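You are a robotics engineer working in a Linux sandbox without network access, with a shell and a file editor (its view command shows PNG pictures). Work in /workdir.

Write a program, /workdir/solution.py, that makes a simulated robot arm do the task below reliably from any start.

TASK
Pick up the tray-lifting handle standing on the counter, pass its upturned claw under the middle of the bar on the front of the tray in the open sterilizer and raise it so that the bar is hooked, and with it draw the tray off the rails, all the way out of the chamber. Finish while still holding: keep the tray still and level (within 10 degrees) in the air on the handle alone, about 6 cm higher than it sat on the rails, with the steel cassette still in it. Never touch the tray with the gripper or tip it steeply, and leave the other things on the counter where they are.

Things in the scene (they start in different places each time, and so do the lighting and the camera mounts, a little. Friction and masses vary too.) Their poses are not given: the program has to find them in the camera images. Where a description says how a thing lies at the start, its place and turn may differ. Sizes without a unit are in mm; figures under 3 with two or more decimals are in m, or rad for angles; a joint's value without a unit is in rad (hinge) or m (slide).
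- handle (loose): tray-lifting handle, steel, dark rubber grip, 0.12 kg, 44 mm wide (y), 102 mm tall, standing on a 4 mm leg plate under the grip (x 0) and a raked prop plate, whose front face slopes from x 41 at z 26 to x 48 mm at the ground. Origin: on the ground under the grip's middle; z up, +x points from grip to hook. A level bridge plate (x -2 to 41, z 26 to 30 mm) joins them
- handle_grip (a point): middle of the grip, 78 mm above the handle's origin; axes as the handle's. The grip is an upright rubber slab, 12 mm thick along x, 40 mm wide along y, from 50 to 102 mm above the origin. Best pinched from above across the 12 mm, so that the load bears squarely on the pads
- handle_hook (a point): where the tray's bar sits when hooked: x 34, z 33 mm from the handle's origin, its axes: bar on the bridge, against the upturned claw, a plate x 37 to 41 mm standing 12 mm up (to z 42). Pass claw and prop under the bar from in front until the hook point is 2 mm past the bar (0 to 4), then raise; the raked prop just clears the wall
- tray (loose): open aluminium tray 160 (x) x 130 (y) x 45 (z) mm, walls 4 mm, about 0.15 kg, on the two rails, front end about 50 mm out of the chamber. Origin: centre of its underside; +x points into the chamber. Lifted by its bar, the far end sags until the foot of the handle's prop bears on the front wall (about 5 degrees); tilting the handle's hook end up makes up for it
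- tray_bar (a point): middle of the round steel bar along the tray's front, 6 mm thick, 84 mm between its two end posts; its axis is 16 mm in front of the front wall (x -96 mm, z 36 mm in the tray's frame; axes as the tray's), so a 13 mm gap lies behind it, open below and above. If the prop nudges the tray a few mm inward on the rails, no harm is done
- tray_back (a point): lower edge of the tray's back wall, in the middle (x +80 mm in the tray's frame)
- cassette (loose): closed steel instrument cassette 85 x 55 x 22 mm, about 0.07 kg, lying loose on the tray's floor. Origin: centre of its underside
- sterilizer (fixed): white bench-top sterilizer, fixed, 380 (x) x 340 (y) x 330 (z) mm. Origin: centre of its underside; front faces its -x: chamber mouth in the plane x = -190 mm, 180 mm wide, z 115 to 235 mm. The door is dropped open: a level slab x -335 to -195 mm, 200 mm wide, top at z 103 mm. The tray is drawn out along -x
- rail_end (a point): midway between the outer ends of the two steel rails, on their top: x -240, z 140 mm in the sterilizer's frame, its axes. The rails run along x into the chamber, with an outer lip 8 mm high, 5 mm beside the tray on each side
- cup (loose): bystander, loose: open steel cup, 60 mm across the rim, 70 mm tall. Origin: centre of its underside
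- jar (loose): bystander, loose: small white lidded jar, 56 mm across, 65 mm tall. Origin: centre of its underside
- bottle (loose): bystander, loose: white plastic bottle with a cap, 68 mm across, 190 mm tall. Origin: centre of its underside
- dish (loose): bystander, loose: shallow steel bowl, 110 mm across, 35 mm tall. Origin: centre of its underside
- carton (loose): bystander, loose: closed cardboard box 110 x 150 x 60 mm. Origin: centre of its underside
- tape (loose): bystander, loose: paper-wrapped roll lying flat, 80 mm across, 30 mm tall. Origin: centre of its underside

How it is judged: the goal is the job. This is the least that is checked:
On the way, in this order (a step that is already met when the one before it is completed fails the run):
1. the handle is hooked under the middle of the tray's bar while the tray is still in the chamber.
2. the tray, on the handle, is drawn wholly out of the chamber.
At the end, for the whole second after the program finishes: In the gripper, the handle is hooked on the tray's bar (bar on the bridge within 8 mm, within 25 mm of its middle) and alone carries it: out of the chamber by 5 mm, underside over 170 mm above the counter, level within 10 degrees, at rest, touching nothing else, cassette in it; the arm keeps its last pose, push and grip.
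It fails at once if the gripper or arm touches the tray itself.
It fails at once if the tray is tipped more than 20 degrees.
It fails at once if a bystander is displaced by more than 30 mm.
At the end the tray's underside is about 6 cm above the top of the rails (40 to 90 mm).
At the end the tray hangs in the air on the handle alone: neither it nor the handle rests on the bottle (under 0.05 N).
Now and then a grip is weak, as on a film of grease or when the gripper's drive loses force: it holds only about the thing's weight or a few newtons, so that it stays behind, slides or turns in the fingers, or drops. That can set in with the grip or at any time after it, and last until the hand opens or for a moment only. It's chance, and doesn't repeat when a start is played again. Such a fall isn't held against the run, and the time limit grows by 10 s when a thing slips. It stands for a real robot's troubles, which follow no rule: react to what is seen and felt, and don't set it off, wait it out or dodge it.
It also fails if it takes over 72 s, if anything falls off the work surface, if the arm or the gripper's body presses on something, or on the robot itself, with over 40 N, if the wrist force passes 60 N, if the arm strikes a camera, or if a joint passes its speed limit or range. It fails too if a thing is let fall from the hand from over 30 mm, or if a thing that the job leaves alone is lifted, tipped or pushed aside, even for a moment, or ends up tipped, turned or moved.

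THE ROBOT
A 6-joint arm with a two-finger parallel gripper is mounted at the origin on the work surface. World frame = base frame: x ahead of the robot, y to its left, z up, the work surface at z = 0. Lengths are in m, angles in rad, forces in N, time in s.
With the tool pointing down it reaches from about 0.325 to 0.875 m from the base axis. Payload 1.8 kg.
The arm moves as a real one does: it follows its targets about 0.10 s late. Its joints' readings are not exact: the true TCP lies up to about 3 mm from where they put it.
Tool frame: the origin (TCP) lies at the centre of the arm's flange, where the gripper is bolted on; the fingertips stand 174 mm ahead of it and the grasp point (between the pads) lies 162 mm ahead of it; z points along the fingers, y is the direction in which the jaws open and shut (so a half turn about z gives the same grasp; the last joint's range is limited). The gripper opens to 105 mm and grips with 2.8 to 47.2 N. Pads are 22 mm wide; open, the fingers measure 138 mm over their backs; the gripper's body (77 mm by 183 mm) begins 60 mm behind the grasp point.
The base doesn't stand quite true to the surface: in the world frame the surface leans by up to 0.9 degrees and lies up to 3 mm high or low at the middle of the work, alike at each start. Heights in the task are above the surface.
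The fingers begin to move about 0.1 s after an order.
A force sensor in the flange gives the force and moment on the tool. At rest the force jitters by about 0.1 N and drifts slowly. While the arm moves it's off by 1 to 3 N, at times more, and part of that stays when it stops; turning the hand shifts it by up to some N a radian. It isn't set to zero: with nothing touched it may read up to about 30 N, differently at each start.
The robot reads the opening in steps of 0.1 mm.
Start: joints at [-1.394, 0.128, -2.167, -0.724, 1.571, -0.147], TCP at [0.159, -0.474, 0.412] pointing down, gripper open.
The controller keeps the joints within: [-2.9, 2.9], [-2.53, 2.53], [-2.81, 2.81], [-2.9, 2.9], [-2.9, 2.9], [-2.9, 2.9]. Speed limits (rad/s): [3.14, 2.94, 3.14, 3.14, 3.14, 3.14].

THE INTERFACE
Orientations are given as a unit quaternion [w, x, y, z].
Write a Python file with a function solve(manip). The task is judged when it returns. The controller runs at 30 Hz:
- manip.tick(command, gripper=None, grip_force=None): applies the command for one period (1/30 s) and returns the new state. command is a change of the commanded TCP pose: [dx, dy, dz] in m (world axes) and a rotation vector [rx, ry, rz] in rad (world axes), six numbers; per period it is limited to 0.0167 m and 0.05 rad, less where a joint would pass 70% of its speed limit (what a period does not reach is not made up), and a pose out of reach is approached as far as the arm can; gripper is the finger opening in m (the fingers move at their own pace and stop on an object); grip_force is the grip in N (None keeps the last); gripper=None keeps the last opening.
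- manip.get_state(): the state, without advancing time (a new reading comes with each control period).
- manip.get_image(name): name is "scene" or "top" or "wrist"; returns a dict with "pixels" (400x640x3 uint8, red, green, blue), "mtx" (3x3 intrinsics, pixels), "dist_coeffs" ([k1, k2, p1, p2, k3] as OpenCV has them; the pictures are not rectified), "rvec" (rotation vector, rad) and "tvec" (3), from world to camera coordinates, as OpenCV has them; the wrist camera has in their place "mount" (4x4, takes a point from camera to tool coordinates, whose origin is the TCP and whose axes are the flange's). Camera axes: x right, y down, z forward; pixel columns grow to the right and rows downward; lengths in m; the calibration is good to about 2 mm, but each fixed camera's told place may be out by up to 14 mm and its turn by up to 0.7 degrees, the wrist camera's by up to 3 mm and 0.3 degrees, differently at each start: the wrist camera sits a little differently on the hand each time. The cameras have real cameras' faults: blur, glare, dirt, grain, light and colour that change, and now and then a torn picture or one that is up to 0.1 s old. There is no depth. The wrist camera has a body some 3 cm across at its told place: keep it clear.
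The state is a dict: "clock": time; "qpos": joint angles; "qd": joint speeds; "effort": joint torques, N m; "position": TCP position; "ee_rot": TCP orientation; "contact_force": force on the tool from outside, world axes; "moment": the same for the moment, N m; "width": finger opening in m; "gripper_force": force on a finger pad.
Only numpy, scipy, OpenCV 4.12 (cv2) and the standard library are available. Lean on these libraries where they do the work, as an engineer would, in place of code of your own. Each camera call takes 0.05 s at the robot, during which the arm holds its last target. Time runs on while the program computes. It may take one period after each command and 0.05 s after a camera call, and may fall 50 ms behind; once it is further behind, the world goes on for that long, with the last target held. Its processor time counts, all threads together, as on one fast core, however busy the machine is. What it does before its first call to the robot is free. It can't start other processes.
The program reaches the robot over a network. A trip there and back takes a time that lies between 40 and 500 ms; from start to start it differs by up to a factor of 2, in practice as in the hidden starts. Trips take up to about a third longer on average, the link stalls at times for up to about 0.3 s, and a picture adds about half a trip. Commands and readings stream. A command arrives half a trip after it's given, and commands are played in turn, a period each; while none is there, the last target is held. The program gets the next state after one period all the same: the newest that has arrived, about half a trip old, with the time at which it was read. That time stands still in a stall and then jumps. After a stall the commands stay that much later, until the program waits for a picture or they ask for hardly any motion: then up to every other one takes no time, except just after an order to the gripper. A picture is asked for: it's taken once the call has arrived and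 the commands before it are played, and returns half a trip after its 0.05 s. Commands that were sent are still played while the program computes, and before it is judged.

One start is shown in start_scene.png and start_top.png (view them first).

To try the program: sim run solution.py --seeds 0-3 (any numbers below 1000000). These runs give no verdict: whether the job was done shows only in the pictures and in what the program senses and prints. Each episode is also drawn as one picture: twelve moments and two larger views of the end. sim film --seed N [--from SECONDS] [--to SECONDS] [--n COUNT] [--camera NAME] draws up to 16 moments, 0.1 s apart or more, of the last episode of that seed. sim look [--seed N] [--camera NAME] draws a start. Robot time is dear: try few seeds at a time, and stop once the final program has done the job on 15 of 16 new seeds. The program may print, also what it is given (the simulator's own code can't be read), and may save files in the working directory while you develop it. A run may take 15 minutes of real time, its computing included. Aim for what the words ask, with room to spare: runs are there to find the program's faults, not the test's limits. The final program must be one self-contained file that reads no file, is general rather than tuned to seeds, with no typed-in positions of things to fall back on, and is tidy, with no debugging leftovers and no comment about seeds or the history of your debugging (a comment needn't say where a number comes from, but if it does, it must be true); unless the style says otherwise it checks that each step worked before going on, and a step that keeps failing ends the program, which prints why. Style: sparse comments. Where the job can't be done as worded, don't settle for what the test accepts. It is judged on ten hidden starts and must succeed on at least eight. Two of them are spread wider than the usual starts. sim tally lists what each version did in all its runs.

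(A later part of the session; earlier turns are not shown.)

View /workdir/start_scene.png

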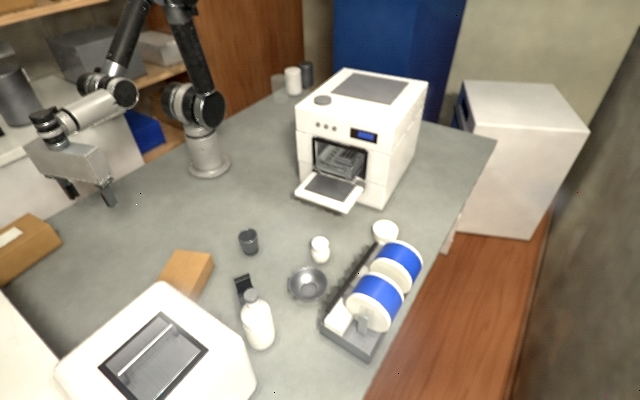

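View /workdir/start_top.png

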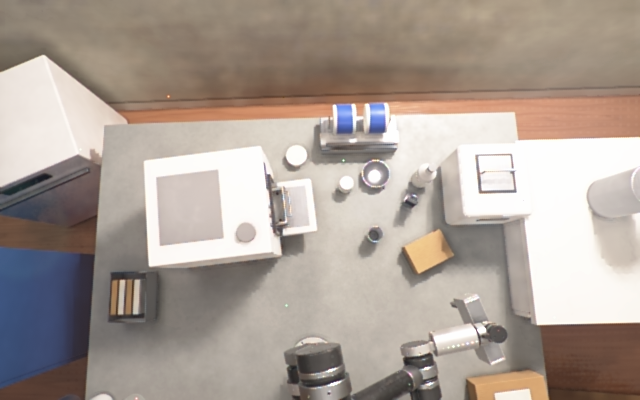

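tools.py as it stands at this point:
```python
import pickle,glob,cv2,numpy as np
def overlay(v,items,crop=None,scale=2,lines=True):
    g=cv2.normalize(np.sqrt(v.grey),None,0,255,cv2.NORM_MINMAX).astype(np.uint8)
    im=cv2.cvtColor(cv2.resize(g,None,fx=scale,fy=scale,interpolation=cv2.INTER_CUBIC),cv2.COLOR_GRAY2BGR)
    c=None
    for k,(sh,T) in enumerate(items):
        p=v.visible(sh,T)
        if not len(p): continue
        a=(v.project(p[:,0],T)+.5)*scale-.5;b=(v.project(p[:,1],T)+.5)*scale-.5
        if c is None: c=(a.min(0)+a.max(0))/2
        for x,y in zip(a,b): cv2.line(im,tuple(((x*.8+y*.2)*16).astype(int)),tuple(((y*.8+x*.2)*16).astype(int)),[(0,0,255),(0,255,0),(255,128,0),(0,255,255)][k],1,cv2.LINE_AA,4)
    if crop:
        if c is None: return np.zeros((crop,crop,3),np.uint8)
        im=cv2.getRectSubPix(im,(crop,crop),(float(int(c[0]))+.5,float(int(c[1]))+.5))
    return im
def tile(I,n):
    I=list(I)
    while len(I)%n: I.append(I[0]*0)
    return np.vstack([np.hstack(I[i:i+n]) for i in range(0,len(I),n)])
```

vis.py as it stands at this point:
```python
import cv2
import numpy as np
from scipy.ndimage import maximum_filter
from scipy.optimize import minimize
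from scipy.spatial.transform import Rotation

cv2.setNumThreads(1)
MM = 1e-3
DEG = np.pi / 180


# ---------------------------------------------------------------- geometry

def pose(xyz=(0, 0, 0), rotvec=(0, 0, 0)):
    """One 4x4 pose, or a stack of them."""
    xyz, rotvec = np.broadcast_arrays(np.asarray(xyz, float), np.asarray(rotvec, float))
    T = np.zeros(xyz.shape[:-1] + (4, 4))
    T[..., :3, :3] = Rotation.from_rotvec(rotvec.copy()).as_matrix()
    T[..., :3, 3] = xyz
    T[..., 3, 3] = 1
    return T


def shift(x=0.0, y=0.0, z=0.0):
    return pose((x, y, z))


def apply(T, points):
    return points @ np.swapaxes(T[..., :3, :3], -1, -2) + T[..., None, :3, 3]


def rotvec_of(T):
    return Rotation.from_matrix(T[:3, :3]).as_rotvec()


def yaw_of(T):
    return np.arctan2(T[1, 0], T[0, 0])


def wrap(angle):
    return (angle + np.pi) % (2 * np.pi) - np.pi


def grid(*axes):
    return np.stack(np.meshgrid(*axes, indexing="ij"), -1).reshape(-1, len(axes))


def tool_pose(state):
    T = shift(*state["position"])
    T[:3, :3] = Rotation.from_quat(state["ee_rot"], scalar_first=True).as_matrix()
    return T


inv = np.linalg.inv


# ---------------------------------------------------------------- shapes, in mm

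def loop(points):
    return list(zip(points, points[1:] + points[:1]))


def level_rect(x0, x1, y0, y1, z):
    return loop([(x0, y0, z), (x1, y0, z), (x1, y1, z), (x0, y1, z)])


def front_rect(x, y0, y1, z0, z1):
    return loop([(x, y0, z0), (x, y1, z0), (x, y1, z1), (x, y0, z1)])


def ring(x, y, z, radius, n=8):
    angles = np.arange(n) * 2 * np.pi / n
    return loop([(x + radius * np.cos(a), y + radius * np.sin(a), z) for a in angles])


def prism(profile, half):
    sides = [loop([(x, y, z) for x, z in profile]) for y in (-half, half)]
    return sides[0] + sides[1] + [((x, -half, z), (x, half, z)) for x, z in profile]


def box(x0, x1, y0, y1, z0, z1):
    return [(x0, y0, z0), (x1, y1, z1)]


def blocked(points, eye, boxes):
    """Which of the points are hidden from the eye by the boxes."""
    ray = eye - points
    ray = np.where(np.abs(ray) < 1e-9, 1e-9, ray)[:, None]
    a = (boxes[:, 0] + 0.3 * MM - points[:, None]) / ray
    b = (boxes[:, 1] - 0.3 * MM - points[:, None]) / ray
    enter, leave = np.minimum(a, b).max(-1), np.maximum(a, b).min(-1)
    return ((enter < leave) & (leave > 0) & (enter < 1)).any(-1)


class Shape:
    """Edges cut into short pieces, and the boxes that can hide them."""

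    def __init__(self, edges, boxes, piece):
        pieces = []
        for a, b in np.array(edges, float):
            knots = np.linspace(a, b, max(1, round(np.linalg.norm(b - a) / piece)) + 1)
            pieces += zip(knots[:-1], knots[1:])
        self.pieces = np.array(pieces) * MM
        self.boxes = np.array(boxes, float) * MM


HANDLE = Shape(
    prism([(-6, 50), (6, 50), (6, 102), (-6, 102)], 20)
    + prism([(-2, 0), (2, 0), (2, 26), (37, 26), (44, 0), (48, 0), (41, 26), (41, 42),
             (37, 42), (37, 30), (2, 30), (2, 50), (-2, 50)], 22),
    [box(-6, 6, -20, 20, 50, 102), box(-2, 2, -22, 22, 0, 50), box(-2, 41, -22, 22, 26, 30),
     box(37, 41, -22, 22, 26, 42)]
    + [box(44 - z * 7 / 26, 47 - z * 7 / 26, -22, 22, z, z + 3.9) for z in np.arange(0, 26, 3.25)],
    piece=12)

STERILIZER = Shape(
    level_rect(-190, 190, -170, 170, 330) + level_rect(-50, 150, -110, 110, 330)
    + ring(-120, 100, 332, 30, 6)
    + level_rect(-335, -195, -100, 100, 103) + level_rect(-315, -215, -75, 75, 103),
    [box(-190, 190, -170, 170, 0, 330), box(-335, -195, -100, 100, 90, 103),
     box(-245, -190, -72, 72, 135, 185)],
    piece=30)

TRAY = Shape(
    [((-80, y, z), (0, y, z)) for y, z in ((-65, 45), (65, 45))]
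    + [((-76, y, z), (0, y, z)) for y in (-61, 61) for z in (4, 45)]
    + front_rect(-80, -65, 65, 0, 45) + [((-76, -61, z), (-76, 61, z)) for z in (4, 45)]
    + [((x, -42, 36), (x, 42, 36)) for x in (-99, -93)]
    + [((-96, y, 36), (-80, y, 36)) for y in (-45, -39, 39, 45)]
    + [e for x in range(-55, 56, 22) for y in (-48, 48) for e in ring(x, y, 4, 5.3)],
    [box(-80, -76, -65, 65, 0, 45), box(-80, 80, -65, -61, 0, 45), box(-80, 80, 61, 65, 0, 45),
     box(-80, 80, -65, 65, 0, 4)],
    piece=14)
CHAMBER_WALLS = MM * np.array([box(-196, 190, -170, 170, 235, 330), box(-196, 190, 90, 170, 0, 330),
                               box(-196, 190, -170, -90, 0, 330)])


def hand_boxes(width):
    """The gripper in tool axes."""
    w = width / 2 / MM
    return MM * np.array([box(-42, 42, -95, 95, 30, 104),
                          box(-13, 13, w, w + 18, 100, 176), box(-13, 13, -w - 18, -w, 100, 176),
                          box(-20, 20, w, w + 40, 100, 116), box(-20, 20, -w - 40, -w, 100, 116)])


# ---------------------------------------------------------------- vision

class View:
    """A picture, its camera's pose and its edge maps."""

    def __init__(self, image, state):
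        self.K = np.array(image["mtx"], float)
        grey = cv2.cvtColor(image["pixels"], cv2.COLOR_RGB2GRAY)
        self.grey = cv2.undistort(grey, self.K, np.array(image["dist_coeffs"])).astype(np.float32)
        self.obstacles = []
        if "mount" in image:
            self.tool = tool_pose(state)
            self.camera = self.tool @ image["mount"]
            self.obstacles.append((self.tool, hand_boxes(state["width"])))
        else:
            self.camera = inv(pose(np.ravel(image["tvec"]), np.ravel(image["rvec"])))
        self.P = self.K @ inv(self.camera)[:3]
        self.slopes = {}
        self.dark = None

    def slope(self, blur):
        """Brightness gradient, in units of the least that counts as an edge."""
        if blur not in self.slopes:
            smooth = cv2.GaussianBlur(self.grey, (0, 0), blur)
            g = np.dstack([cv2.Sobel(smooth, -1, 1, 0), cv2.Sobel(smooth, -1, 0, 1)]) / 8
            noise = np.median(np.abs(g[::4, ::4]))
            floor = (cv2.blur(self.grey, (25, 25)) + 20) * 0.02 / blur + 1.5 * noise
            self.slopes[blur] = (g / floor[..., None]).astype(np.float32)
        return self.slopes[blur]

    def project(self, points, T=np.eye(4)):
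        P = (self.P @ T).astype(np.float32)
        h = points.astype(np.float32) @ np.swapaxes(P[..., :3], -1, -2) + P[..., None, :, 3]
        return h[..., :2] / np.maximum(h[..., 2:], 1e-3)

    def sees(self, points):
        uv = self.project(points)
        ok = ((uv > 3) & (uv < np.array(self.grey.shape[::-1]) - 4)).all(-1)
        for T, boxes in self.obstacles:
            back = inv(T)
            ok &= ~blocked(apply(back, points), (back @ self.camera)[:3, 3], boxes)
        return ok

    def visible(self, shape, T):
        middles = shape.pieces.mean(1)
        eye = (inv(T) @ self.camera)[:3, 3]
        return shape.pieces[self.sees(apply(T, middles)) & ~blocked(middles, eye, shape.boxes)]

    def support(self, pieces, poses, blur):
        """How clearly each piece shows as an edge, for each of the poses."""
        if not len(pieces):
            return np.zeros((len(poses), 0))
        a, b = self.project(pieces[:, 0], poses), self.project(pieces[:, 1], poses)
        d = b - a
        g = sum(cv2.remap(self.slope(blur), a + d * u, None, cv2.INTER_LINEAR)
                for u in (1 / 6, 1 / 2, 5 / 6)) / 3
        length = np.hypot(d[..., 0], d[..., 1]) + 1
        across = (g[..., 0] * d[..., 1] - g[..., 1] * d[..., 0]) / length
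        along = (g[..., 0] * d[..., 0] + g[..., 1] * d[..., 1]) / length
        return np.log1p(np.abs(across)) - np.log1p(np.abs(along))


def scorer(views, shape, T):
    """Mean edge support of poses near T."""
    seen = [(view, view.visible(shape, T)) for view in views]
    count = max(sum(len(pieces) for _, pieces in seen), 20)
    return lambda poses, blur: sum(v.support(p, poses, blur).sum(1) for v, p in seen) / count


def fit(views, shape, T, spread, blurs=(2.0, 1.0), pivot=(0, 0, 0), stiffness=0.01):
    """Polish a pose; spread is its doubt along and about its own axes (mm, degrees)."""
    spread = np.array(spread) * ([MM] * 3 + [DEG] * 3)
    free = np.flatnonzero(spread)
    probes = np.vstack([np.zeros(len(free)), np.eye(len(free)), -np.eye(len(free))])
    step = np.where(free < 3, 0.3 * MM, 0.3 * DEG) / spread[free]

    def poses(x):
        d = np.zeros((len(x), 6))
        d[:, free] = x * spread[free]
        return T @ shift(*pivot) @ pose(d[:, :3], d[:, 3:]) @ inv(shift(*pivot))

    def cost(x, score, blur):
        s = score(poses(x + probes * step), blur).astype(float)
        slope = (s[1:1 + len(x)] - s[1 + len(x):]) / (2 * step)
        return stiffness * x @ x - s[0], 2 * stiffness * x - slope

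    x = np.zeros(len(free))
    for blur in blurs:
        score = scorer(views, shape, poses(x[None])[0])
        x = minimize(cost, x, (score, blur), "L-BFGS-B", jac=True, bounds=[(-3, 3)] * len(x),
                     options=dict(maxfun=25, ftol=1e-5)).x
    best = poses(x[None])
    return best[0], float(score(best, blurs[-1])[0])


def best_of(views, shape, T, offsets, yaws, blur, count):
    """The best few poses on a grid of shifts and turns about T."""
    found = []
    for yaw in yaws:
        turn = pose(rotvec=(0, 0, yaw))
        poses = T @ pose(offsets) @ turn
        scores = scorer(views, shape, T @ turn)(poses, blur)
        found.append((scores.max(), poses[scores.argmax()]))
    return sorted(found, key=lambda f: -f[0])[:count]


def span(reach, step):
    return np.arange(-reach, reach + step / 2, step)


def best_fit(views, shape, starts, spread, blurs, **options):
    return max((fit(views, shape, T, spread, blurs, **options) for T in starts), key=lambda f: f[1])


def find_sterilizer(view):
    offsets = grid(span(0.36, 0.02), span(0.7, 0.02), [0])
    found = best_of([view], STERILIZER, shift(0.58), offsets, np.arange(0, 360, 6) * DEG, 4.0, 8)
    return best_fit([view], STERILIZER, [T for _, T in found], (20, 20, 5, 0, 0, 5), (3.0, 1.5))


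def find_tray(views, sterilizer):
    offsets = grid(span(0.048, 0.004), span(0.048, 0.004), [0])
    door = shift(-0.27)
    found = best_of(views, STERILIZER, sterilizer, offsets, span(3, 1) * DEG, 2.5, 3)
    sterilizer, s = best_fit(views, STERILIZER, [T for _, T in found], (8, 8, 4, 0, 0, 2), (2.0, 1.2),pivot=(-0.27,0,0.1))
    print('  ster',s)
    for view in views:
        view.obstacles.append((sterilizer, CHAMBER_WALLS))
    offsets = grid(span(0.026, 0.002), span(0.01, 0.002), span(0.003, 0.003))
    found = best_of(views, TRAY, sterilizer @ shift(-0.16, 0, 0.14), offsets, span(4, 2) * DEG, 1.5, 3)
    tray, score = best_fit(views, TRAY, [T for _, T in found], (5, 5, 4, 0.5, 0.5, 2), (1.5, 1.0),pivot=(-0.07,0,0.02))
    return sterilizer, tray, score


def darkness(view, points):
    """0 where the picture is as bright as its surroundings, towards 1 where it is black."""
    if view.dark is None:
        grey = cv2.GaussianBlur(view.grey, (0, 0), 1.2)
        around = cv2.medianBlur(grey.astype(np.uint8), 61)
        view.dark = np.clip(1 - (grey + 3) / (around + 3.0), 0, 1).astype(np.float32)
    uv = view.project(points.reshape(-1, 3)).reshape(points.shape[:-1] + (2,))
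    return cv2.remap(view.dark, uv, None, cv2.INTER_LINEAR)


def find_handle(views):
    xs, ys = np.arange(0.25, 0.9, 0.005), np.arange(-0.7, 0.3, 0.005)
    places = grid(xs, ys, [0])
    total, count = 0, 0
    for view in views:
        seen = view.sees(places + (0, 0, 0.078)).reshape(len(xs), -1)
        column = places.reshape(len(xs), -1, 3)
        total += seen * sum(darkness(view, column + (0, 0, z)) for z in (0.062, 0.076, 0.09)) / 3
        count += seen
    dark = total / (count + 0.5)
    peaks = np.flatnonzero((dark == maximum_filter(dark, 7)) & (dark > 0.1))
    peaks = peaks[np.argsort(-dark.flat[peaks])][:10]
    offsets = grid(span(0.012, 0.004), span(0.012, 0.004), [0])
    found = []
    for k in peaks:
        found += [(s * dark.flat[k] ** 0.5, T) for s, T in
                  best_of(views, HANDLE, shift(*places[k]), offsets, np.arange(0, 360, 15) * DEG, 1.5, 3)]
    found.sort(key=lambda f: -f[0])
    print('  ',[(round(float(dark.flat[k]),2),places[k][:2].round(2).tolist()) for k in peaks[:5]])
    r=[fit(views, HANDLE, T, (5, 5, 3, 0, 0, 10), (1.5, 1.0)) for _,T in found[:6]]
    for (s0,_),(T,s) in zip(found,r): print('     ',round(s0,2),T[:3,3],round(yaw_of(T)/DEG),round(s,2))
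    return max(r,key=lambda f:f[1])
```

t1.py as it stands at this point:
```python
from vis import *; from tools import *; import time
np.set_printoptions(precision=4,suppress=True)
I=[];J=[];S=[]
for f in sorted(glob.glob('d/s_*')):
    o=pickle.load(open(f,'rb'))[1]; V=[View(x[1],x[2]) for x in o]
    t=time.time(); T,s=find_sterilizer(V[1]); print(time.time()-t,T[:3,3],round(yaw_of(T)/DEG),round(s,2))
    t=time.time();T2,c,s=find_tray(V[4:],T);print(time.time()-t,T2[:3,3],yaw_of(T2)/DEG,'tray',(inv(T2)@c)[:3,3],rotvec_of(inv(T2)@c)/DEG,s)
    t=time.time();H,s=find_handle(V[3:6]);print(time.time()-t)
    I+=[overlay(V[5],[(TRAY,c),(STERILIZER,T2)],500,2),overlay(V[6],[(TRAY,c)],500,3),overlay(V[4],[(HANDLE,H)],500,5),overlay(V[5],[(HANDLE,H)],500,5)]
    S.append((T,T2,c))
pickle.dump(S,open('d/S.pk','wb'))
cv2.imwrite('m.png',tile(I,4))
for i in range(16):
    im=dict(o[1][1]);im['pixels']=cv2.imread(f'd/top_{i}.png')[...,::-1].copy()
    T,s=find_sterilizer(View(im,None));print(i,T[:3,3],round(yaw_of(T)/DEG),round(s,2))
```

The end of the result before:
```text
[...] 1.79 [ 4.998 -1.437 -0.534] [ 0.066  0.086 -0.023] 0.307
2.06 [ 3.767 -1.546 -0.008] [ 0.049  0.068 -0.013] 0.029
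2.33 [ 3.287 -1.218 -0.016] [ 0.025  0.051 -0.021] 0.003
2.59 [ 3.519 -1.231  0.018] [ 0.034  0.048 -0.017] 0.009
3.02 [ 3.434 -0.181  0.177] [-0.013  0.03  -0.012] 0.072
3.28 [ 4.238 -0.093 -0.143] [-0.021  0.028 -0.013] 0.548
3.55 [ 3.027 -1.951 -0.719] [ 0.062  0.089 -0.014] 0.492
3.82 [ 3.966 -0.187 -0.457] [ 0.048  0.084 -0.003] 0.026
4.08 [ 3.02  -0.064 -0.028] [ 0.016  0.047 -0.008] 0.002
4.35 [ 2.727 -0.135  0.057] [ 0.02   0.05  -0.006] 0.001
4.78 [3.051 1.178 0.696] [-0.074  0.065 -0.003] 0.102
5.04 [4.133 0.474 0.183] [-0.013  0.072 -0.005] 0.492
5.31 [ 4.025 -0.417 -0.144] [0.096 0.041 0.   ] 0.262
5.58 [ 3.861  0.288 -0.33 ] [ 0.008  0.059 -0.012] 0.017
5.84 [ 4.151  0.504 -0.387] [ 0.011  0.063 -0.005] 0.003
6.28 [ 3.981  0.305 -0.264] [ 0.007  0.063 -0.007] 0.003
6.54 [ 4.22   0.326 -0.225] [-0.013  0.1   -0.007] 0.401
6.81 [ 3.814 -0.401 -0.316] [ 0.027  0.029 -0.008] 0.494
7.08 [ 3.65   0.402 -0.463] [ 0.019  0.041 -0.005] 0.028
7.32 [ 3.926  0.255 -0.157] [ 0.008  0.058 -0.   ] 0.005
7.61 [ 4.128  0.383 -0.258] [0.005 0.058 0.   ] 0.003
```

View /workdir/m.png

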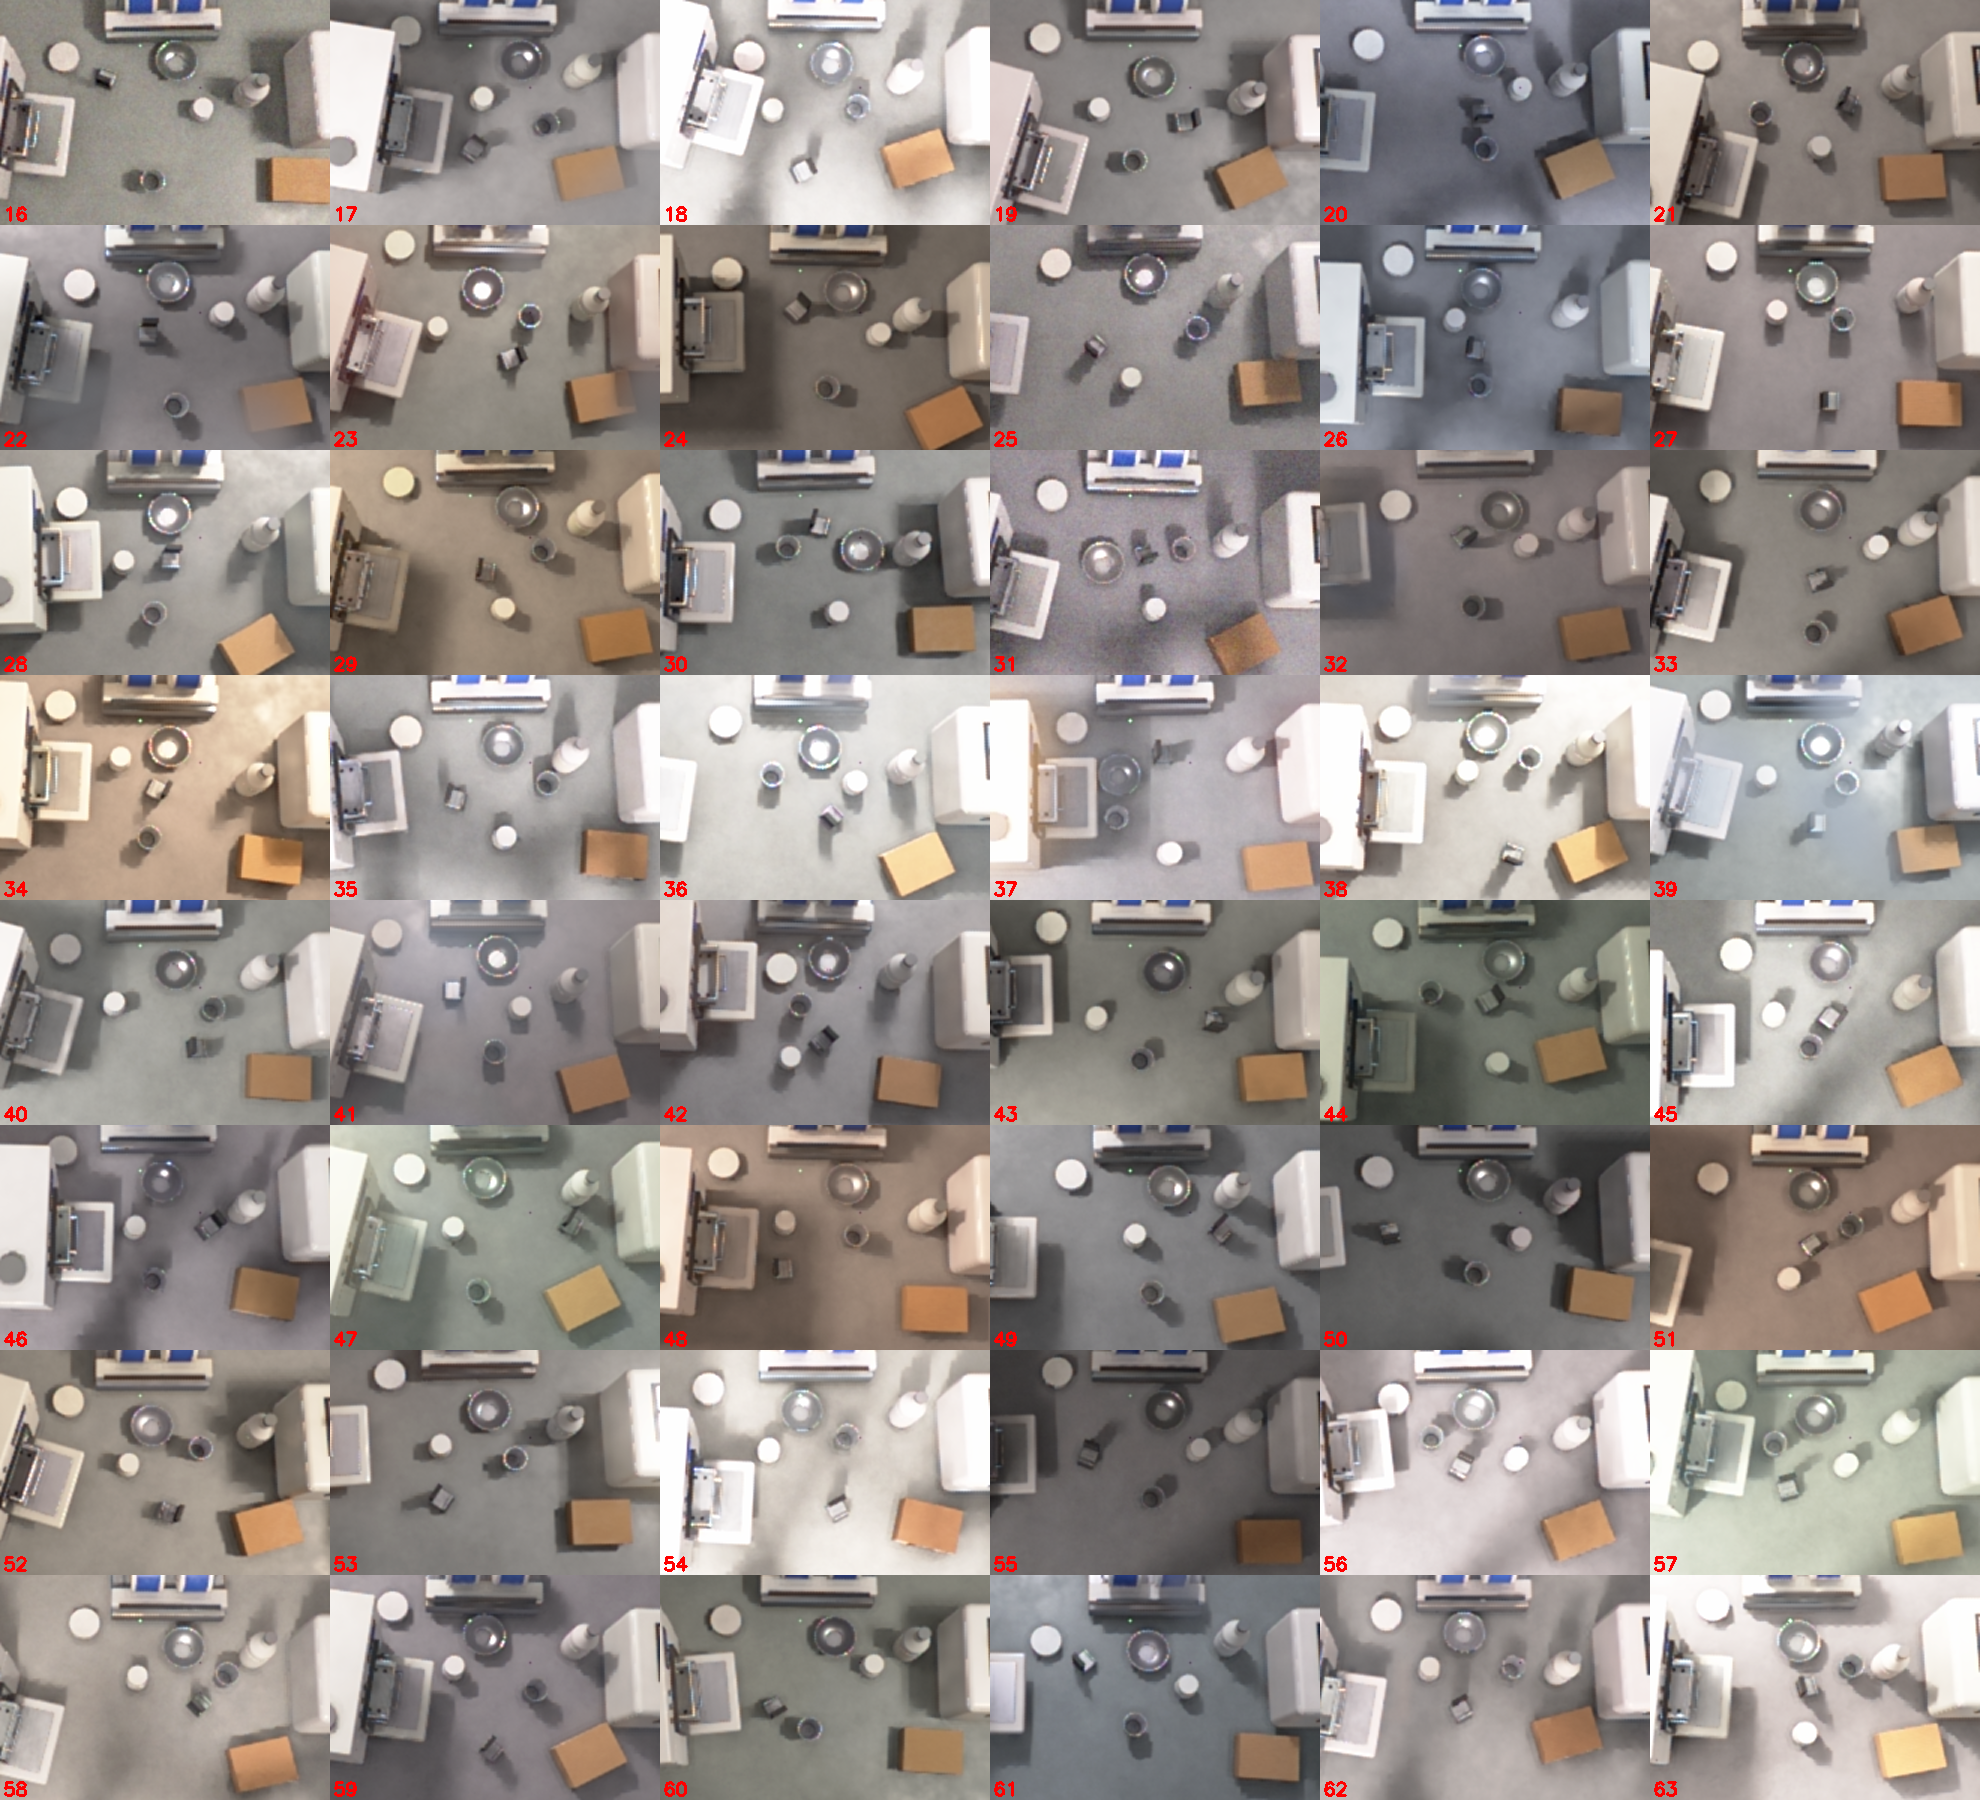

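```bash
cd /workdir; python3 - <<'E'
s=open('vis.py').read()
a=s.index('def hand_boxes');b=s.index('# ---------------------------------------------------------------- vision')
s=s[:a]+'''def hand_boxes(width):
    """The gripper as the wrist camera sees it, in tool axes."""
    w = width / 2 / MM
    fingers = [box(-12, 12, w, w + 15, 60, 175), box(-16, 16, w, w + 55, 60, 103)]
    mirrored = [box(x0, x1, -y1, -y0, z0, z1) for (x0, y0, z0), (x1, y1, z1) in fingers]
    return MM * np.array([box(-40, 40, -95, 95, 0, 66)] + fingers + mirrored)


'''+s[b:]
a=s.index('def find_tray')
s=s[:a]+'''def find_tray(views, sterilizer):
    offsets = grid(span(0.048, 0.004), span(0.048, 0.004), [0])
    found = best_of(views, STERILIZER, sterilizer, offsets, span(3, 1) * DEG, 2.5, 3)
    sterilizer, _ = best_fit(views, STERILIZER, [T for _, T in found], (8, 8, 4, 0, 0, 2), (2.0, 1.2))
    for view in views:
        view.obstacles["chamber"] = (sterilizer, CHAMBER_WALLS)
    offsets = grid(span(0.026, 0.002), span(0.01, 0.002), span(0.003, 0.003))
    found = best_of(views, TRAY, sterilizer @ shift(-0.16, 0, 0.14), offsets, span(4, 2) * DEG, 1.5, 3)
    tray, score = best_fit(views, TRAY, [T for _, T in found], (5, 5, 4, 0.5, 0.5, 2), (1.5, 1.0))
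    return sterilizer, tray, score


def evidence(views, shape, T):
    """Edge support beyond what clutter gives, summed so that explaining more counts more."""
    return sum((v.support(v.visible(shape, T), T[None], 1.0) - 0.15).sum() for v in views)


def refit_handle(views, starts):
    """The best standing pose near the starts, each tried both ways round."""
    half_turn = pose(rotvec=(0, 0, np.pi))
    fits = [fit(views, HANDLE, T @ turn, (5, 5, 3, 0, 0, 10), (1.5, 1.0))
            for T in starts for turn in (np.eye(4), half_turn)]
    return max(fits, key=lambda f: evidence(views, HANDLE, f[0]) * grip_darkness(views, f[0][:3, 3]))


def grip_darkness(views, places):
    """How dark the pictures are where the grip of a handle standing at the places would be."""
    total, count = 0, 0
    places = np.atleast_2d(places)
    for view in views:
        seen = view.sees(places + (0, 0, GRIP_HEIGHT))
        total += seen * sum(view.darkness(places + (0, 0, z)) for z in (0.062, 0.076, 0.09)) / 3
        count += seen
    return total / (count + 0.5)


def find_handle(views, sterilizer):
    xs, ys = np.arange(0.25, 0.9, 0.005), np.arange(-0.7, 0.4, 0.005)
    places = grid(xs, ys, [0])
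    x, y, _ = apply(inv(sterilizer), places).T
    taken = ((x > -0.21) & (abs(y) < 0.19)) | ((x > -0.33) & (abs(y) < 0.1))
    dark = (grip_darkness(views, places) * ~taken).reshape(len(xs), -1)
    peaks = np.flatnonzero((dark == maximum_filter(dark, 7)) & (dark > 0))
    offsets = grid(span(0.012, 0.004), span(0.012, 0.004), [0])
    yaws = np.arange(0, 360, 15) * DEG
    found = [(score * dark.flat[k], T) for k in peaks[np.argsort(-dark.flat[peaks])][:10]
             for score, T in best_of(views, HANDLE, shift(*places[k]), offsets, yaws, 1.5, 2)]
    found.sort(key=lambda f: -f[0])
    return refit_handle(views, [T for _, T in found[:4]])
'''
s=s.replace("self.obstacles = []","self.obstacles = {}").replace('self.obstacles.append((self.tool, hand_boxes(state["width"])))','self.obstacles["hand"] = (self.tool, hand_boxes(state["width"]))').replace("in self.obstacles:","in self.obstacles.values():")
s=s.replace('''    def project(self''','''    def darkness(self, points):
        """0 where the picture is as bright as its surroundings, 1 where it is black."""
        if self.dark is None:
            grey = cv2.GaussianBlur(self.grey, (0, 0), 1.2)
            around = cv2.medianBlur(grey.astype(np.uint8), 61)
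            self.dark = np.clip(1 - (grey + 3) / (around + 3.0), 0, 1)
        return map_coordinates(self.dark, self.project(points).T[::-1], order=1)

    def project(self''').replace("import maximum_filter","import map_coordinates, maximum_filter")
s=s.replace(", pivot=(0, 0, 0), stiffness",", stiffness").replace("shift(*pivot) @ pose(d[:, :3], d[:, 3:]) @ inv(shift(*pivot))","shape.pivot @ pose(d[:, :3], d[:, 3:]) @ inv(shape.pivot)")
s=s.replace("boxes, piece):","boxes, piece, pivot):").replace("        self.boxes = np.array(boxes, float) * MM\n","        self.boxes = np.array(boxes, float) * MM\n        self.pivot = pose(np.array(pivot) * MM)\n")
s=s.replace("piece=12)","piece=12, pivot=(0, 0, 70))").replace("piece=30)","piece=30, pivot=(-150, 0, 100))").replace("piece=14)","piece=14, pivot=(-80, 0, 25))")
s=s.replace("DEG = np.pi / 180\n","DEG = np.pi / 180\nGRIP_HEIGHT = 0.078\n")
open('vis.py','w').write(s)
E
cat > ctl.py <<'E'


# ---------------------------------------------------------------- arm

class Failure(Exception):
    pass


class Arm:
    def __init__(self, manip):
        self.manip = manip
        self.state = manip.get_state()
        self.target = tool_pose(self.state)

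    def tick(self, command=np.zeros(6), **grip):
        self.state = self.manip.tick(list(command), **grip)

    def wrist_after(self, goal):
        """The last joint's angle at the goal, within half a turn of zero."""
        def heading(T):
            return np.arctan2(T[1, 3], T[0, 3]) - np.arcsin(WRIST_OFFSET / np.hypot(*T[:2, 3])) - yaw_of(T)
        return wrap(self.state["qpos"][5] + heading(goal) - heading(tool_pose(self.state)))

    def move(self, goal, speed=0.3, ramp=12):
        """Straight move of the grasp point, turning the way the last joint allows."""
        start = self.target
        turn = wrap(yaw_of(goal) - yaw_of(start))
        swing = self.wrist_after(start) - self.wrist_after(goal)
        turn += 2 * np.pi * round((swing - turn) / (2 * np.pi))
        lean = rotvec_of(pose(rotvec=(0, 0, -turn)) @ goal @ inv(start))
        a, b = (start @ GRASP_POINT)[:3, 3], (goal @ GRASP_POINT)[:3, 3]
        seconds = max(np.linalg.norm(b - a) / speed, (abs(turn) + 4 * np.linalg.norm(lean)) / 1.3)
        steps = np.convolve(np.ones(int(seconds * 30) + 1), np.hanning(ramp + 2)[1:-1])
        for u in np.cumsum(steps) / steps.sum():
            T = pose(rotvec=(0, 0, turn * u)) @ pose(rotvec=lean * u) @ start
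            T[:3, 3] = a + (b - a) * u
            T = T @ inv(GRASP_POINT)
            self.tick(np.r_[T[:3, 3] - self.target[:3, 3], rotvec_of(T @ inv(self.target))])
            self.target = T

    def settle(self):
        """Wait until the readings show the arm at rest at its target."""
        still = 0
        for _ in range(60):
            clock = self.state["clock"]
            self.tick()
            there = np.linalg.norm(self.state["position"] - self.target[:3, 3]) < 0.004
            if self.state["clock"] > clock:
                still = still + 1 if there and np.abs(self.state["qd"]).max() < 0.012 else 0
            if still >= 4:
                break

    def look(self):
        self.settle()
        image = self.manip.get_image("wrist")
        self.state = self.manip.get_state()
        self.target = tool_pose(self.state)
        return View(image, self.state)

    def grip(self, width):
        """Order an opening, wait for the fingers to stop and return what they stopped at."""
        self.tick(gripper=width, grip_force=GRIP_FORCE)
        first = self.state["width"]
        widths = []
        for _ in range(90):
            clock = self.state["clock"]
            self.tick()
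            if self.state["clock"] > clock:
                widths.append(self.state["width"])
            moved = abs(self.state["width"] - first) > 0.002 or abs(first - width) < 0.002
            if moved and len(widths) > 5 and np.ptp(widths[-5:]) < 0.0003:
                break
        return self.state["width"]


def pointing_down(x, y, z, yaw):
    return pose((x, y, z), (0, 0, yaw)) @ pose(rotvec=(np.pi, 0, 0))


def raised(T, height):
    return shift(z=max(0.0, height - T[2, 3])) @ T


# ---------------------------------------------------------------- the job

WRIST_OFFSET = 0.073
GRASP_POINT = shift(z=0.162)
GRIP_FORCE = 47.0
OPENING = 0.045
TRAVEL_HEIGHT = 0.46
BAR = shift(-0.096, 0, 0.036)
HOOK = shift(0.034, 0, 0.033)
TILT = 5 * DEG


def note(*a):
    pass


class Job:
    def __init__(self, manip):
        self.arm = Arm(manip)

    def survey(self):
        arm = self.arm
        rough, score = find_sterilizer(View(arm.manip.get_image("top"), None))
        note("sterilizer", rough, score)
        arm.tick(gripper=OPENING)
        self.side = min((1, -1), key=lambda s: abs(arm.wrist_after(rough @ pointing_down(-0.3, 0, 0.4, s * np.pi / 2))))
        self.views = []
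        for T in (pointing_down(0.50, -0.38, 0.44, -0.3), pointing_down(0.60, -0.24, 0.44, 0.0),
                  rough @ pointing_down(-0.37, 0.03 * -self.side, 0.44, self.side * np.pi / 2)):
            arm.move(T)
            self.views.append(arm.look())
        self.sterilizer, self.tray, score = find_tray(self.views[1:], rough)
        note("tray", self.tray, score, inv(self.sterilizer) @ self.tray)
        self.handle, score = find_handle(self.views, self.sterilizer)
        note("handle", self.handle, score)

    def grasp_pose(self):
        grasp = self.handle @ pointing_down(0, 0, GRIP_HEIGHT, self.side * np.pi / 2) @ inv(GRASP_POINT)
        wrist = self.arm.wrist_after(grasp)
        return grasp @ pose(rotvec=(0, 0, np.clip(wrist, -2.85, 2.85) - wrist))

    def pick(self):
        arm = self.arm
        for _ in range(3):
            grasp = self.grasp_pose()
            arm.move(raised(arm.target, 0.42))
            arm.move(raised(grasp, 0.42))
            arm.move(shift(z=0.07) @ grasp)
            view = arm.look()
            seen, _ = refit_handle(self.views + [view], [self.handle])
            seen, score = fit([view], HANDLE, seen, (3, 3, 1, 0, 0, 3), (1.0,))
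            turned = abs(wrap(yaw_of(seen) - yaw_of(self.handle)))
            self.handle = seen
            note("hover", seen, score, turned)
            if turned < 0.5:
                break
        grasp = self.grasp_pose()
        arm.move(shift(z=0.045) @ grasp)
        arm.move(grasp, 0.1)
        arm.settle()
        width = arm.grip(0.0)
        note("width", width)
        self.hold = inv(self.handle @ pointing_down(0, 0, GRIP_HEIGHT, self.side * np.pi / 2) @ inv(GRASP_POINT)) @ self.handle
        arm.move(shift(z=0.02) @ arm.target, 0.1)
        self.see_hold(arm.look())

    def see_hold(self, view):
        held = view.tool @ self.hold
        offsets = grid(span(0.004, 0.002), span(0.006, 0.002), span(0.006, 0.002))
        starts = [T for _, T in best_of([view], HANDLE, held, offsets, [0], 1.5, 1)] + [held]
        seen, score = best_fit([view], HANDLE, starts, (3, 3, 3, 1.5, 1, 1), (1.5, 1.0))
        note("hold", inv(held) @ seen, score)
        self.hold = inv(view.tool) @ seen
        view.obstacles["handle"] = (seen, HANDLE.boxes)

    def see_tray(self, view, expected, spread=(3, 3, 3, 0.5, 0.5, 1)):
        view.obstacles["chamber"] = (self.sterilizer, CHAMBER_WALLS)
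        offsets = grid(span(0.006, 0.002), span(0.006, 0.002), span(0.006, 0.003))
        starts = [T for _, T in best_of([view], TRAY, expected, offsets, [0], 1.5, 1)] + [expected]
        self.tray, score = best_fit([view], TRAY, starts, spread, (1.5, 1.0))
        note("tray", inv(expected) @ self.tray, score, inv(self.tray @ BAR) @ view.tool @ self.hold @ HOOK)

    def at_bar(self, bar, past, above):
        return bar @ pose((past, 0, above), (0, -TILT, 0)) @ inv(self.hold @ HOOK)

    def hook(self):
        arm = self.arm
        ready = self.at_bar(self.tray @ BAR, -0.035, -0.018)
        arm.move(raised(arm.target, TRAVEL_HEIGHT))
        arm.move(raised(ready, TRAVEL_HEIGHT))
        arm.move(ready, 0.15)
        view = arm.look()
        self.see_hold(view)
        self.see_tray(view, self.tray)
        arm.move(self.at_bar(self.tray @ BAR, 0.003, -0.02), 0.08)
        view = arm.look()
        self.see_hold(view)
        self.see_tray(view, self.tray)
        self.bar = self.tray @ BAR
        arm.move(self.at_bar(self.bar, 0.003, -0.018), 0.08, 6)
        arm.move(self.at_bar(self.bar, 0.003, 0.015), 0.03)
        self.check()

    def check(self):
        view = self.arm.look()
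        self.see_hold(view)
        self.see_tray(view, view.tool @ self.hold @ HOOK @ pose(rotvec=(0, TILT, 0)) @ inv(BAR), (3, 3, 3, 1.5, 3, 1.5))
        note("in sterilizer", inv(self.sterilizer) @ self.tray)

    def draw(self):
        self.arm.move(self.at_bar(self.bar, -0.14, 0.015), 0.08, 18)
        self.check()
        self.arm.move(self.at_bar(self.bar, -0.14, 0.062), 0.06, 18)
        self.check()


def solve(manip):
    job = Job(manip)
    job.survey()
    job.pick()
    job.hook()
    job.draw()
E
cat > wrap.py <<'E'


import pickle as _pk, time as _tm, os as _os
np.set_printoptions(precision=1, suppress=True, linewidth=200)
_REC = dict(states=[], images=[], fits=[])
def _fmt(a):
    if isinstance(a, np.ndarray) and a.shape == (4, 4):
        return f"<{a[:3,3]*1e3} {rotvec_of(a)/DEG}>"
    if isinstance(a, (float, np.floating)): return f"{a:.4f}"
    return str(a)
def note(*a):
    print(f"{_REC['states'][-1]['clock'] if _REC['states'] else 0:.1f}", *map(_fmt, a))
_best_fit = best_fit
def best_fit(views, shape, *a, **k):
    r = _best_fit(views, shape, *a, **k)
    _REC['fits'].append((len(_REC['images']) - 1, [n for n in ('HANDLE', 'TRAY', 'STERILIZER','BOTTLE') if globals().get(n) is shape][0], r[0]))
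    return r
class _M:
    def __init__(s, m): s.m = m
    def tick(s, *a, **k):
        r = s.m.tick(*a, **k); _REC['states'].append(r); return r
    def get_state(s): return s.m.get_state()
    def get_image(s, n):
        r = s.m.get_image(n); _REC['images'].append((n, r, s.m.get_state())); return r
_solve = solve
def solve(manip):
    try: _solve(_M(manip))
    finally:
        f = f"d/r_{_tm.time():.3f}.pkl"; _pk.dump(_REC, open(f, 'wb')); print(f)
E
cat > show.py <<'E'
import sys; from dev import *; from tools import *; import dev
I=[]
for f in sys.argv[1:]:
    R=pickle.load(open(f,'rb'))
    for i,(n,im,s) in enumerate(R['images']):
        if n!='wrist' or i<4: continue
        v=View(im,s); it={}
        for j,k,T in R['fits']:
            if j==i: it[k]=(getattr(dev,k),T)
        o=overlay(v,list(it.values()),scale=2)[60:660,240:880].copy(); cv2.putText(o,f"{i} t={s['clock']:.1f}",(5,20),0,.7,(0,255,255),2); I.append(o)
cv2.imwrite('m.png',tile(I,3 if len(I)<10 else 4))
E
cat vis.py ctl.py wrap.py > dev.py
cat > t1.py <<'E'
from vis import *; from tools import *; import time
np.set_printoptions(precision=4,suppress=True)
S=pickle.load(open('d/S.pk','rb'))
for f,ss in zip(sorted(glob.glob('d/s_*')),S):
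    o=pickle.load(open(f,'rb'))[1]; V=[View(x[1],x[2]) for x in o]
    t=time.time();H,s=find_handle(V[3:6],ss[1]);print(time.time()-t,H[:3,3],yaw_of(H)/DEG,s,evidence(V[3:6],HANDLE,H),evidence(V[3:6],HANDLE,H@pose(rotvec=(0,0,np.pi))))
E
python3 t1.py
```

```text
0.6808149814605713 [0.7164 0.0319 0.0002] -119.40801194748352 0.5992463827133179 95.96033 63.557175
0.6472413539886475 [ 0.4057 -0.1647 -0.0023] -15.807101323888809 0.7279240489006042 129.40446 84.72272
0.6346490383148193 [ 0.4602 -0.2965 -0.0002] 16.608493247943777 0.654017448425293 108.76427 46.31416
0.6181764602661133 [ 0.5355 -0.0209  0.0009] 160.32200432360207 0.5279170274734497 78.91232 14.436167
```

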